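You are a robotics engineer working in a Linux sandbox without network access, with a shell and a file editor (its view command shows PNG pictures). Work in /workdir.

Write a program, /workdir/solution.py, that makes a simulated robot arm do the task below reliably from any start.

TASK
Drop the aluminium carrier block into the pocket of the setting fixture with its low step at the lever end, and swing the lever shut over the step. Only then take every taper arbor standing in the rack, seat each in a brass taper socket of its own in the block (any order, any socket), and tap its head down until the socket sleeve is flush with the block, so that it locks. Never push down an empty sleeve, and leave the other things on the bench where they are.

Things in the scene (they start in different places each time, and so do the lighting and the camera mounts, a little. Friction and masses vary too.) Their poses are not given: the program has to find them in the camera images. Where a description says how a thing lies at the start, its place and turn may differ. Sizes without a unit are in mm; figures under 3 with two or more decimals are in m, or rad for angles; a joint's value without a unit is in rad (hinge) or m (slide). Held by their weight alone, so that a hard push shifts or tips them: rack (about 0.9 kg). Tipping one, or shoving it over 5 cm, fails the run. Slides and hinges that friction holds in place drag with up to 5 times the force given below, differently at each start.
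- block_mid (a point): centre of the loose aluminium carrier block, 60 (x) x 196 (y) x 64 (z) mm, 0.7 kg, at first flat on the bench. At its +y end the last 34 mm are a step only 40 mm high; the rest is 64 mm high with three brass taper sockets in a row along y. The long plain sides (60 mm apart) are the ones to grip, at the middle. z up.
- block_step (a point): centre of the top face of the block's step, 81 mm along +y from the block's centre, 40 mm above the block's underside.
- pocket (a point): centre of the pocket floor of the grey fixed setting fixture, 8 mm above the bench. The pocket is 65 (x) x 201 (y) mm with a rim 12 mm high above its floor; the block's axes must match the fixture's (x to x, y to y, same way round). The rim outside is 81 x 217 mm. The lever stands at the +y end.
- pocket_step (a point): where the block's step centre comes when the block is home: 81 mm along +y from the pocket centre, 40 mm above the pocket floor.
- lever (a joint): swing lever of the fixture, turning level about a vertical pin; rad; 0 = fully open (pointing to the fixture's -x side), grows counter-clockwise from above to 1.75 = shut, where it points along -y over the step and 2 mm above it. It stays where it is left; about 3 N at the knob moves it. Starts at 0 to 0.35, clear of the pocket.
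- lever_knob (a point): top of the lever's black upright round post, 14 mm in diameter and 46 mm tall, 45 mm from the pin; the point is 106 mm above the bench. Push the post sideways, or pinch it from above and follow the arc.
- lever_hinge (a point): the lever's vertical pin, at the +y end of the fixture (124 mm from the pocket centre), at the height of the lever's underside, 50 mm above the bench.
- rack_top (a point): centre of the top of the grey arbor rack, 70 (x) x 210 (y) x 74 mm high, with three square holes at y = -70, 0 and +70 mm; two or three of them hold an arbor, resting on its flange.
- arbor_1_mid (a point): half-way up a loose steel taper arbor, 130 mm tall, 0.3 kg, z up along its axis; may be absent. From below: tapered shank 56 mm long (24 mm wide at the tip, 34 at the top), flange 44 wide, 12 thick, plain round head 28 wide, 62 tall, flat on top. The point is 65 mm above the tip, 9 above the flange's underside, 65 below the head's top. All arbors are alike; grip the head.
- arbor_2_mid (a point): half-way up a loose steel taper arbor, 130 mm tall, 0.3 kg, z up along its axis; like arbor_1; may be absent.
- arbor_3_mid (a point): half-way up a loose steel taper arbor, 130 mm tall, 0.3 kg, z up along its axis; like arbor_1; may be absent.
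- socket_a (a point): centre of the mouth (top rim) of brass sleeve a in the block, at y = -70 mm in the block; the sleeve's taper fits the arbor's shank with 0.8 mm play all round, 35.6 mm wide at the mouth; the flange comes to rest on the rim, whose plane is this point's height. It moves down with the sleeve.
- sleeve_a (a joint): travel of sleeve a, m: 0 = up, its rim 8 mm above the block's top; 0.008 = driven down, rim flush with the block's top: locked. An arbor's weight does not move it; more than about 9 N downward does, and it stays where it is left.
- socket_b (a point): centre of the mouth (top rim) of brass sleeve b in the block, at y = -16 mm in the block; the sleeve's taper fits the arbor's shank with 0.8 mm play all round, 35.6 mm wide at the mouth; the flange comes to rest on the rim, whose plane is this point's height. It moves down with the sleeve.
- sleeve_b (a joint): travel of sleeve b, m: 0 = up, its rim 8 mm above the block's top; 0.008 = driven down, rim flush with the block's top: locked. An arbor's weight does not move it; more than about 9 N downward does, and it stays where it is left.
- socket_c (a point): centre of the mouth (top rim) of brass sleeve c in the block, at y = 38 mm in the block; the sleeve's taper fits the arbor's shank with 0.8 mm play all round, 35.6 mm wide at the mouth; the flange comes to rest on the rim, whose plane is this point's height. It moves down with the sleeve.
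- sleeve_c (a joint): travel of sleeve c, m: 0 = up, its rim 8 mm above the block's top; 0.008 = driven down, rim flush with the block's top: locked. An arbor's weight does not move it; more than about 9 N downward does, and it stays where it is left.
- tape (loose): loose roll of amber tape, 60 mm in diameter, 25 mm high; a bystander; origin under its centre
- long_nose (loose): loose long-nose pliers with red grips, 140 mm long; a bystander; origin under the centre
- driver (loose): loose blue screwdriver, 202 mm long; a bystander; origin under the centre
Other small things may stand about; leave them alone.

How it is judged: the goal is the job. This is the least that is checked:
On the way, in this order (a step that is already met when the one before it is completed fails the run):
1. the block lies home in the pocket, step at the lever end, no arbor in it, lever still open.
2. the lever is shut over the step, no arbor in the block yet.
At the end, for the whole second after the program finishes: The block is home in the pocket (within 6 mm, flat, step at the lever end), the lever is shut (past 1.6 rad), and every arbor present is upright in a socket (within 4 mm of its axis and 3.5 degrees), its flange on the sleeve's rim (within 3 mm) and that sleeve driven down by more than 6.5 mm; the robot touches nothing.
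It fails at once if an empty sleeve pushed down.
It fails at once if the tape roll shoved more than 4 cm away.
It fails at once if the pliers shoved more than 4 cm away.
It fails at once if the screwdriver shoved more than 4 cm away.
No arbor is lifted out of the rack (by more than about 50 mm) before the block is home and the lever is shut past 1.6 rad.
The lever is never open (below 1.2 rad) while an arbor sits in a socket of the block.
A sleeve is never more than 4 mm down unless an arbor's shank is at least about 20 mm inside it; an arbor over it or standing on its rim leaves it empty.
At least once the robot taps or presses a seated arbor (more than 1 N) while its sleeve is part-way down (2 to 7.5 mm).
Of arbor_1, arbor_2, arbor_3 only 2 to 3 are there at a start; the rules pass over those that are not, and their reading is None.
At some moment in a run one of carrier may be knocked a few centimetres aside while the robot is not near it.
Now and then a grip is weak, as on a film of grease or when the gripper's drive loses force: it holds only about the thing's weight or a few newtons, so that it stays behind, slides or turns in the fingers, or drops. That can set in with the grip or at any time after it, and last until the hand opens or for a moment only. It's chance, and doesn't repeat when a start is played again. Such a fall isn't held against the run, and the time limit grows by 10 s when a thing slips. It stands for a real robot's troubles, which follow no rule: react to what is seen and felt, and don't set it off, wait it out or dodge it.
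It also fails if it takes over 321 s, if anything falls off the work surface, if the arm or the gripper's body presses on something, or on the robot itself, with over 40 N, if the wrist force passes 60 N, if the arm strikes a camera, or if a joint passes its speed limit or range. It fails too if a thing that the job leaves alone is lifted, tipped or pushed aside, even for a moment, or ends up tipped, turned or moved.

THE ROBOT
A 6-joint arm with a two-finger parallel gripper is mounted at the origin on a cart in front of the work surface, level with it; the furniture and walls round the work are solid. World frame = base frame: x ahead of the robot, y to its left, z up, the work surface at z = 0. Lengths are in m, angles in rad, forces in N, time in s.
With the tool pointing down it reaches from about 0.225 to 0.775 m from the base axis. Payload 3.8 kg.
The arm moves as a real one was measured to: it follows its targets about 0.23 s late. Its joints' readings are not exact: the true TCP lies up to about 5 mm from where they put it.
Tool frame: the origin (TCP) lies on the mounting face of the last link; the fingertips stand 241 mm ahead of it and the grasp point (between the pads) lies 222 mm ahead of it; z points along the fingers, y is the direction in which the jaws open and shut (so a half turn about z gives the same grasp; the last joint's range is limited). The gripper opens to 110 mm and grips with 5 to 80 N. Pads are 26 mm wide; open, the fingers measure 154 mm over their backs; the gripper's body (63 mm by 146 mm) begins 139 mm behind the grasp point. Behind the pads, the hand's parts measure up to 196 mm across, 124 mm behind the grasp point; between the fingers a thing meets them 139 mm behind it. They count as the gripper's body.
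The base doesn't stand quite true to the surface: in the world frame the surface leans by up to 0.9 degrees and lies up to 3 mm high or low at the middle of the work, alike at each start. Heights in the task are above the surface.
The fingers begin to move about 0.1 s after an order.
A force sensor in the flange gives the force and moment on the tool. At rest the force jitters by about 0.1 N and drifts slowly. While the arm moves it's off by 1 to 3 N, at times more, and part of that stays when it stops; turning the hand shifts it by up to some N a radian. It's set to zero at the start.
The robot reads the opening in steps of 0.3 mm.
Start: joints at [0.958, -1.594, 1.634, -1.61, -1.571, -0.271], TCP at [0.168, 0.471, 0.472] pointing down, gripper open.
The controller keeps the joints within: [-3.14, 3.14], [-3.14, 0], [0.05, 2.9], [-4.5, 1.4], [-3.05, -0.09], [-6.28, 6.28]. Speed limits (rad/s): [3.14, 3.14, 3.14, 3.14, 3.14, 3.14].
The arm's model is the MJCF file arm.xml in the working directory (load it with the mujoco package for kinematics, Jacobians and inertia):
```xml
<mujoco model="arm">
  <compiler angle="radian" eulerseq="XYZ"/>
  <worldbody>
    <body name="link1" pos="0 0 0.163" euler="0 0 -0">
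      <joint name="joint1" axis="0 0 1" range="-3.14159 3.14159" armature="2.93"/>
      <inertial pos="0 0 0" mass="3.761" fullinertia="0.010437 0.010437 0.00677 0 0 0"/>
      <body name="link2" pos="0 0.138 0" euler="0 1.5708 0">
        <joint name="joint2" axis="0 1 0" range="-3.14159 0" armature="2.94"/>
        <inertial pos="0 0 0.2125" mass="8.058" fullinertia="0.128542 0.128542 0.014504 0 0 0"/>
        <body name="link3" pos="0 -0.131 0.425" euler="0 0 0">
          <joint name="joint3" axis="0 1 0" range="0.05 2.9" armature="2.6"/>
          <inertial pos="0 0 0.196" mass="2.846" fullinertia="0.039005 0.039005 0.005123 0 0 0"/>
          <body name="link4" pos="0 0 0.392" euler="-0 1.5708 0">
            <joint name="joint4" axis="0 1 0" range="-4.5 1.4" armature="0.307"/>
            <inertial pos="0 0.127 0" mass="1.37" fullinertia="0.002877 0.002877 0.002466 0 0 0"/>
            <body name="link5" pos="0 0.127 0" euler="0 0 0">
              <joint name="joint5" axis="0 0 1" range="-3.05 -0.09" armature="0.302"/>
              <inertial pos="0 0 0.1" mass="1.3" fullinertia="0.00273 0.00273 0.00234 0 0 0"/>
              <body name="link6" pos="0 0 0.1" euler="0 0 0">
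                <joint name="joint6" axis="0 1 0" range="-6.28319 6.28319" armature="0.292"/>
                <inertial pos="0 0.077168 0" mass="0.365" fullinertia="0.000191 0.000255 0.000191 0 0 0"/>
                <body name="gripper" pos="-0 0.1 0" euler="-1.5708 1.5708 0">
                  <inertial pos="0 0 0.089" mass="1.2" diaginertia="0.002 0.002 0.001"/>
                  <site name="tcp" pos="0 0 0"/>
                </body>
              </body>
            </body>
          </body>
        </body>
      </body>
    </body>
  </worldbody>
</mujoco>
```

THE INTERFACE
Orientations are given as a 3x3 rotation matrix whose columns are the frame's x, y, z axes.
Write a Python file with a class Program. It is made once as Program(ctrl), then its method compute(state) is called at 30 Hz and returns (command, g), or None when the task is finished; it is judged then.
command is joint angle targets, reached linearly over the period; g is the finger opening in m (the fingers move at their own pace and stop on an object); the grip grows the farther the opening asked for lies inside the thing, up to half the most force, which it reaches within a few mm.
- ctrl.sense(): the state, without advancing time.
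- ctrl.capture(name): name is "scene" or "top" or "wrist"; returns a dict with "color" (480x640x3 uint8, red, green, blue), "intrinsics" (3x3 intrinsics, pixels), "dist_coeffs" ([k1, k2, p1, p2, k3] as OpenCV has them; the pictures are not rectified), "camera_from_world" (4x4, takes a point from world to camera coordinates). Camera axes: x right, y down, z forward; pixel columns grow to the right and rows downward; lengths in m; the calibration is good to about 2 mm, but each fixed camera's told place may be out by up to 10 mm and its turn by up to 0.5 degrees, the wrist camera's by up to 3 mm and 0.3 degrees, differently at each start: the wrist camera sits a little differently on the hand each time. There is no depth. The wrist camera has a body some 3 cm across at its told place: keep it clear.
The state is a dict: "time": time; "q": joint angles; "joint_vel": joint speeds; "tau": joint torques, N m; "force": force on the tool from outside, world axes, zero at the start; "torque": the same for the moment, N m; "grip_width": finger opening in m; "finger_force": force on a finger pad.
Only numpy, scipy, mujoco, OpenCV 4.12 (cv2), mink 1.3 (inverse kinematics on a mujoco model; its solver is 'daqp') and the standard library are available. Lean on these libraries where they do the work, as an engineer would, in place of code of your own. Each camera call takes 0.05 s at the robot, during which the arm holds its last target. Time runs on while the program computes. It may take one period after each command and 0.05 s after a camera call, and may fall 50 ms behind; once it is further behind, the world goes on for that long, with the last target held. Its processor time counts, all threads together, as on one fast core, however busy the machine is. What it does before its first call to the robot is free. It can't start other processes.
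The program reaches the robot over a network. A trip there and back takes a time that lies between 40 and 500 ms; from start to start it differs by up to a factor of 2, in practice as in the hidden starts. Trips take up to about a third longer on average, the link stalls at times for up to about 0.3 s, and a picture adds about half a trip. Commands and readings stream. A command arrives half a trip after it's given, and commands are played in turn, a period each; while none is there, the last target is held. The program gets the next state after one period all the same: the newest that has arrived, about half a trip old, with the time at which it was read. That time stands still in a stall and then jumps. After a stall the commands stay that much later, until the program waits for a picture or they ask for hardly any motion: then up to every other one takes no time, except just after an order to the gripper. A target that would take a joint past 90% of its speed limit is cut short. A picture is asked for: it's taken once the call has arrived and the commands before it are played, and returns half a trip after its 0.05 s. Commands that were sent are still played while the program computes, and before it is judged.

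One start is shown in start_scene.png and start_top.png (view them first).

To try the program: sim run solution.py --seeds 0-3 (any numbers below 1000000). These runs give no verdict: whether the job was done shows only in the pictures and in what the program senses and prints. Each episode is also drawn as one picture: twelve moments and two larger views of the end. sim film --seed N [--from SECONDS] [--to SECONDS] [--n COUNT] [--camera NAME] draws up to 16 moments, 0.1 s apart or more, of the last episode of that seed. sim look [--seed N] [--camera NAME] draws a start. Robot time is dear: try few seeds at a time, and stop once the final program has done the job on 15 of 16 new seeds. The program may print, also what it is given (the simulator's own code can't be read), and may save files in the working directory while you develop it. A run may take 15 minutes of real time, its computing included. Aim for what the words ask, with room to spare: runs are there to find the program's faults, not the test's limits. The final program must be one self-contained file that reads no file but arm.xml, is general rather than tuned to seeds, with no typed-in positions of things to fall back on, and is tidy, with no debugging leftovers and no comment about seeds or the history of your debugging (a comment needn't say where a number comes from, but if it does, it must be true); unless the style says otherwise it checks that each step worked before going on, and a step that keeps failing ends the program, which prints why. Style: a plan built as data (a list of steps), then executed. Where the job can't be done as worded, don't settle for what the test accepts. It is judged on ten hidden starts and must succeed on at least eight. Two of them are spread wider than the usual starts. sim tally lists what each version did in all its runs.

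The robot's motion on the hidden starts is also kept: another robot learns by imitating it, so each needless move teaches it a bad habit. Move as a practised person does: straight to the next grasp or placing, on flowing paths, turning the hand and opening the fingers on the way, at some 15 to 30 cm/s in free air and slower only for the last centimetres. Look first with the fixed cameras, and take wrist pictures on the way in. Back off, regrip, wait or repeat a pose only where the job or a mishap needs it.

View /workdir/start_scene.png

View /workdir/start_top.png

```bash
cd /workdir; ls -la; sim --help; sim run --help; sim look --help; sim film --help; nproc; free -g; python -V
```

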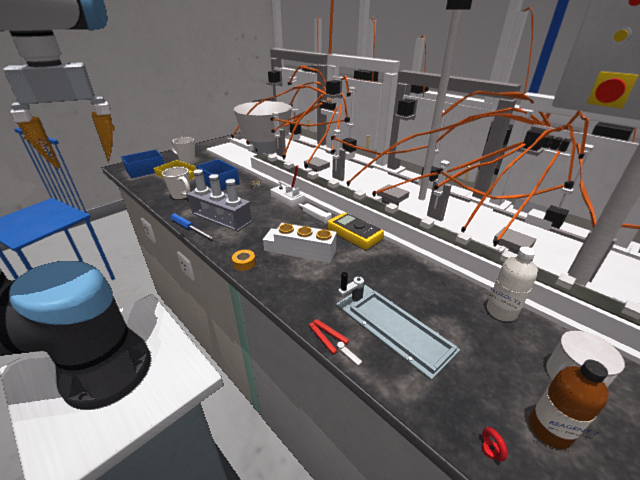

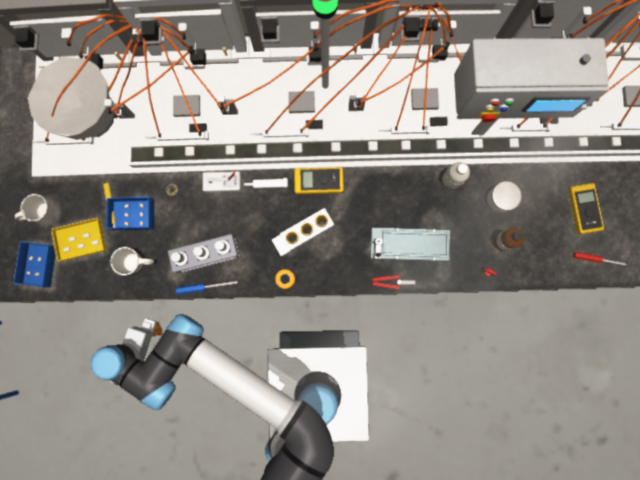

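```text
total 856
drwxr-xr-x  3 agent agent   4096 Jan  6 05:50 .
drwxr-xr-x 23 root  root    4096 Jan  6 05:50 ..
-rw-r--r--  1 agent agent   1902 Jan  1  1970 arm.xml
drwxr-xr-x  2 agent agent   4096 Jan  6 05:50 pics
-rw-r--r--  1 agent agent 500207 Jan  1  1970 start_scene.png
-rw-r--r--  1 agent agent 354605 Jan  1  1970 start_top.png
usage: sim [-h] {run,look,film,tally} ...

positional arguments:
  {run,look,film,tally}

options:
  -h, --help            show this help message and exit
usage: sim run [-h] [--seeds SEEDS] [--film] program

positional arguments:
  program

options:
  -h, --help     show this help message and exit
  --seeds SEEDS
  --film
usage: sim look [-h] [--seed SEED] [--camera CAMERA]

options:
  -h, --help       show this help message and exit
  --seed SEED
  --camera CAMERA
usage: sim film [-h] [--seed SEED] [--from START] [--to STOP] [--n N]
                [--camera CAMERA]

options:
  -h, --help       show this help message and exit
  --seed SEED
  --from START
  --to STOP
  --n N
  --camera CAMERA
4
               total        used        free      shared  buff/cache   available
Mem:               7           0           7           0           0           7
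Swap:              0           0           0
Python 3.13.15
```

```bash
cd /workdir; ls pics; sim tally; for s in 1 2 3 4 5 6; do sim look --seed $s --camera top; done; sim look --seed 1 --camera wrist; sim look --seed 1; ls pics
```

```text
no runs yet
picture: /workdir/pics/look_1.png
picture: /workdir/pics/look_2.png
picture: /workdir/pics/look_3.png
picture: /workdir/pics/look_4.png
picture: /workdir/pics/look_5.png
picture: /workdir/pics/look_6.png
picture: /workdir/pics/look_7.png
picture: /workdir/pics/look_8.png
look_1.png
look_2.png
look_3.png
look_4.png
look_5.png
look_6.png
look_7.png
look_8.png
```

```bash
cd /workdir; python -c "
import cv2,numpy as np
im=[cv2.imread(f'pics/look_{i}.png') for i in range(1,9)]
print([i.shape for i in im])
cv2.imwrite('pics/m.png',np.vstack([np.hstack(im[i:i+2]) for i in (0,2,4)]))"
```

View /workdir/pics/m.png

View /workdir/pics/look_7.png

```text
[(480, 640, 3), (480, 640, 3), (480, 640, 3), (480, 640, 3), (480, 640, 3), (480, 640, 3), (480, 640, 3), (480, 640, 3)]
```

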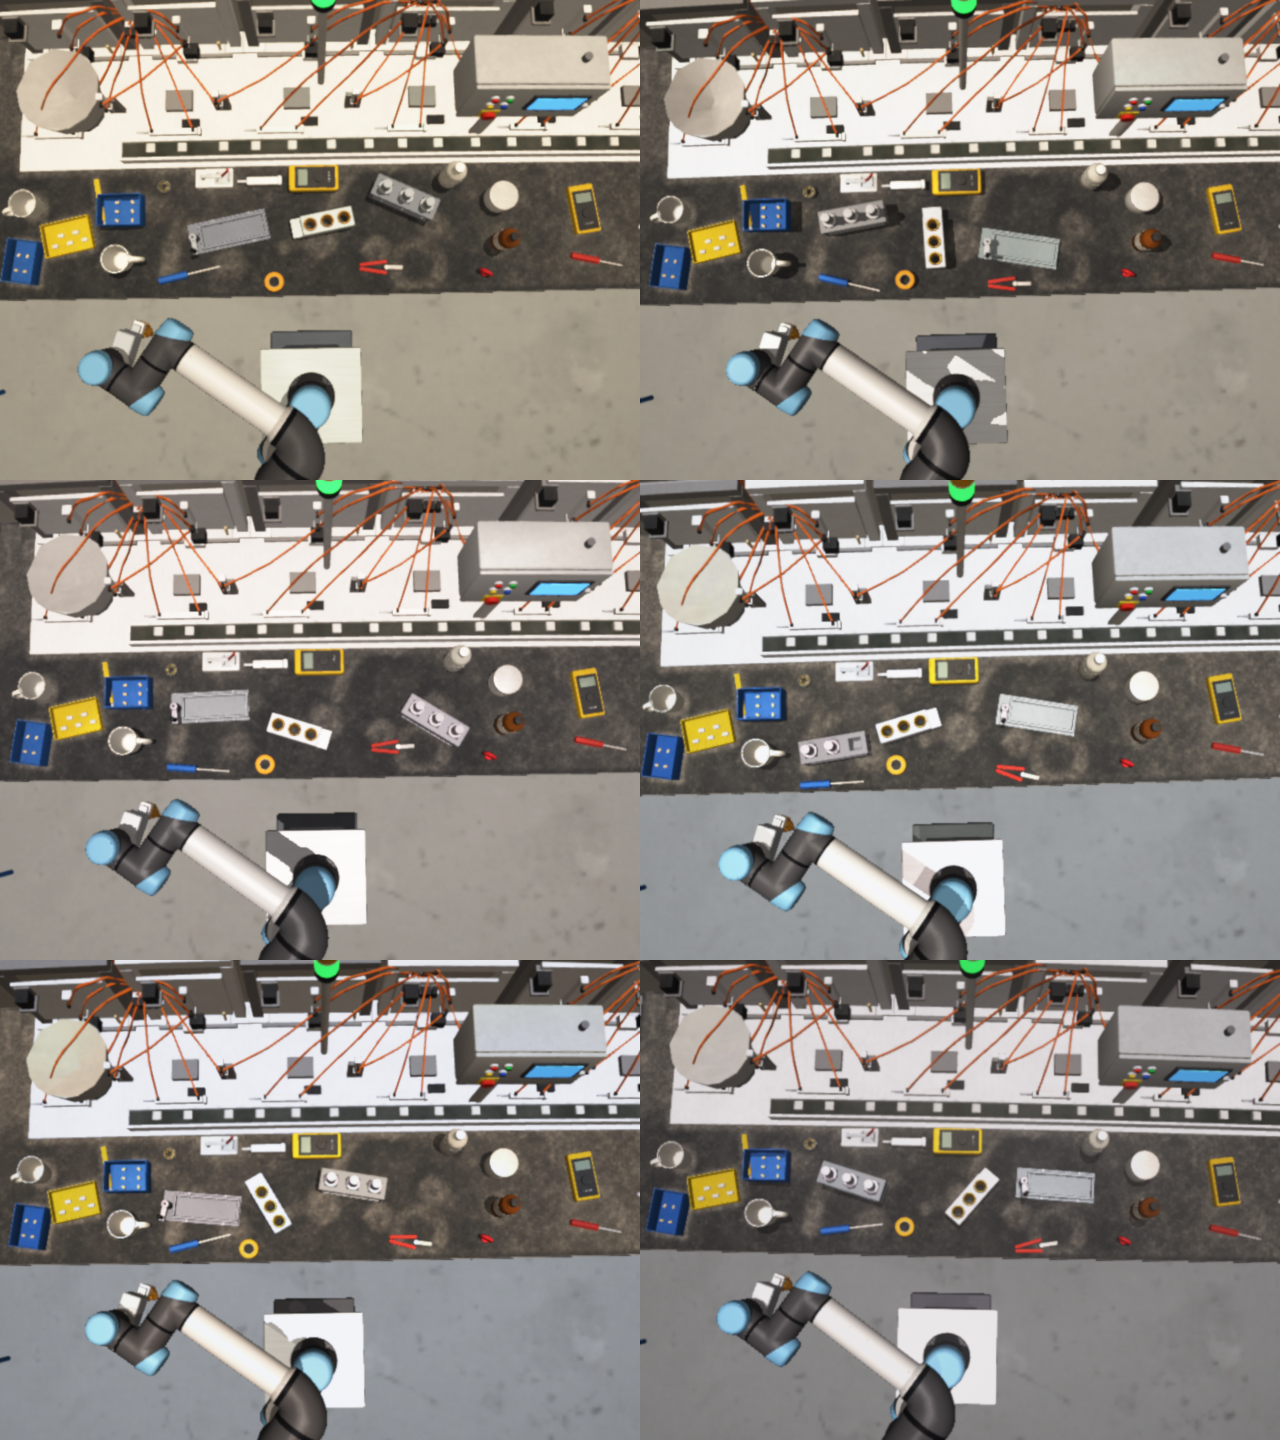

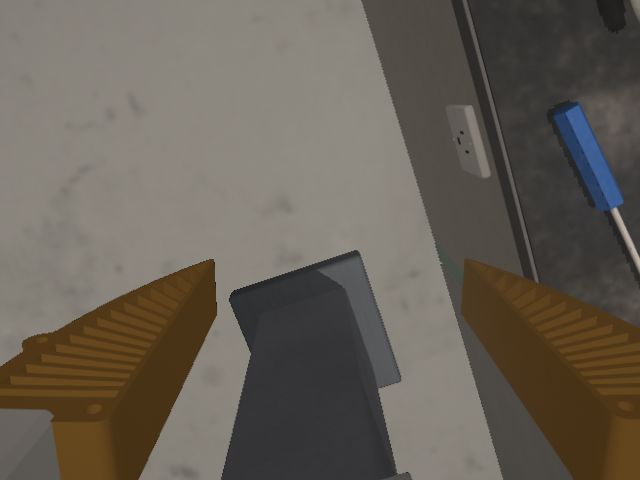

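```bash
cd /workdir; mkdir -p data; cat > probe0.py <<'E'
import numpy as np, pickle, mujoco, time, os
np.set_printoptions(precision=4,suppress=True,linewidth=150)
class Program:
    def __init__(s,c):
        s.c=c; s.m=mujoco.MjModel.from_xml_path('arm.xml'); s.d=mujoco.MjData(s.m)
    def compute(s,st):
        print(st)
        o={}
        for n in ('top','scene','wrist'):
            o[n]=s.c.capture(n); print(n,s.c.sense()['time'],list(o[n])); print(o[n]['intrinsics'],o[n]['dist_coeffs']); print(np.linalg.inv(o[n]['camera_from_world']))
        s.d.qpos[:]=st['q']; mujoco.mj_kinematics(s.m,s.d)
        T=np.eye(4);T[:3,:3]=s.d.site_xmat[0].reshape(3,3);T[:3,3]=s.d.site_xpos[0]
        print(T); print(np.linalg.inv(T)@np.linalg.inv(o['wrist']['camera_from_world']))
        pickle.dump(o,open(f'data/start_{time.time_ns()}.pkl','wb'))
        return None
E
time sim run probe0.py --seeds 0-1; ls data
```

```text
seed 0: ran (1.79 s)
  peaks (forces smoothed over 0.04 s; joint_speed as a share of its limit): {'wrist_N': 0.03, 'joint_speed': 0.0}
  printed:
    {'time': 0.0, 'q': array([ 0.9577, -1.5943,  1.6338, -1.6103, -1.5708, -0.2714]), 'joint_vel': array([ 0.0005, -0.0006, -0.0025, -0.0007, -0.0023,  0.0001]), 'tau': array([ -0.3431, -23.4357, -24.5534,  -2.8111,  -0.0331,   0.0027]), 'force': array([0., 0., 0.]), 'torque': array([-0.0001, -0.0008,  0.0005]), 'finger_force': 0.0, 'grip_width': 0.110433}
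    top 0.125 ['color', 'intrinsics', 'dist_coeffs', 'camera_from_world']
    [[613.2821   0.     316.8497]
     [  0.     613.2821 242.7979]
     [  0.       0.       1.    ]] [-0.0841  0.      0.      0.      0.    ]
    [[-0.0002 -0.9953  0.097   0.3241]
     [-1.      0.0009  0.0073 -0.0178]
     [-0.0074 -0.097  -0.9953  1.9735]
     [ 0.      0.      0.      1.    ]]
    scene 0.2667 ['color', 'intrinsics', 'dist_coeffs', 'camera_from_world']
    [[340.8566   0.     315.4443]
     [  0.     340.8566 239.3979]
     [  0.       0.       1.    ]] [0.0016 0.     0.     0.     0.    ]
    [[ 0.7433 -0.397   0.5385  0.024 ]
     [-0.6674 -0.3854  0.6372 -0.5769]
     [-0.0455 -0.833  -0.5514  0.5579]
     [ 0.      0.      0.      1.    ]]
    wrist 0.4583 ['color', 'intrinsics', 'dist_coeffs', 'camera_from_world']
    [[523.2222   0.     317.2302]
     [  0.     523.2222 229.5957]
     [  0.       0.       1.    ]] [-0.0523  0.      0.      0.      0.    ]
    [[ 0.942  -0.3262 -0.0788  0.1825]
     [-0.3356 -0.9158 -0.2205  0.549 ]
     [-0.0002  0.2341 -0.9722  0.4532]
     [ 0.      0.      0.      1.    ]]
    [[-0.3352 -0.9422 -0.      0.1676]
     [-0.9422  0.3352 -0.      0.4711]
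     [ 0.0001  0.     -1.      0.4724]
     [ 0.      0.      0.      1.    ]]
    [[ 0.0004  0.9722  0.2341 -0.0784]
     [-1.      0.0004  0.0003  0.0121]
     [ 0.0002 -0.2341  0.9722  0.0192]
     [ 0.      0.      0.      1.    ]]
seed 1: ran (1.72 s)
  peaks (forces smoothed over 0.04 s; joint_speed as a share of its limit): {'wrist_N': 0.03, 'joint_speed': 0.0}
  printed:
    {'time': 0.0, 'q': array([ 0.9577, -1.5943,  1.6338, -1.6103, -1.5708, -0.2713]), 'joint_vel': array([-0.0008,  0.0003, -0.0022, -0.    ,  0.0014,  0.0017]), 'tau': array([ -0.3416, -23.4443, -24.5502,  -2.8101,  -0.0259,   0.0062]), 'force': array([0., 0., 0.]), 'torque': array([0.009 , 0.006 , 0.0034]), 'finger_force': 0.0, 'grip_width': 0.110433}
    top 0.1083 ['color', 'intrinsics', 'dist_coeffs', 'camera_from_world']
    [[613.2821   0.     316.8497]
     [  0.     613.2821 242.7979]
     [  0.       0.       1.    ]] [-0.0841  0.      0.      0.      0.    ]
    [[-0.0192 -0.9966  0.0802  0.3188]
     [-0.9998  0.0198  0.0076 -0.0269]
     [-0.0092 -0.08   -0.9967  1.9658]
     [ 0.      0.      0.      1.    ]]
    scene 0.25 ['color', 'intrinsics', 'dist_coeffs', 'camera_from_world']
    [[340.8566   0.     315.4443]
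     [  0.     340.8566 239.3979]
     [  0.       0.       1.    ]] [0.0016 0.     0.     0.     0.    ]
    [[ 0.7465 -0.3756  0.5492  0.0419]
     [-0.6651 -0.3984  0.6315 -0.5574]
     [-0.0184 -0.8367 -0.5473  0.5567]
     [ 0.      0.      0.      1.    ]]
    wrist 0.4 ['color', 'intrinsics', 'dist_coeffs', 'camera_from_world']
    [[523.2222   0.     317.2302]
     [  0.     523.2222 229.5957]
     [  0.       0.       1.    ]] [-0.0523  0.      0.      0.      0.    ]
    [[ 0.942  -0.3262 -0.0788  0.1825]
     [-0.3356 -0.9158 -0.2205  0.549 ]
     [-0.0002  0.2341 -0.9722  0.4532]
     [ 0.      0.      0.      1.    ]]
    [[-0.3352 -0.9422 -0.      0.1676]
     [-0.9422  0.3352  0.      0.4711]
     [ 0.      0.     -1.      0.4724]
     [ 0.      0.      0.      1.    ]]
    [[ 0.0004  0.9722  0.2341 -0.0784]
     [-1.      0.0003  0.0003  0.0121]
     [ 0.0002 -0.2341  0.9722  0.0192]
     [ 0.      0.      0.      1.    ]]
2 run
start_1799215330211126954.pkl
start_1799215332162741193.pkl

real	0m15.798s
user	0m0.063s
sys	0m0.024s
```

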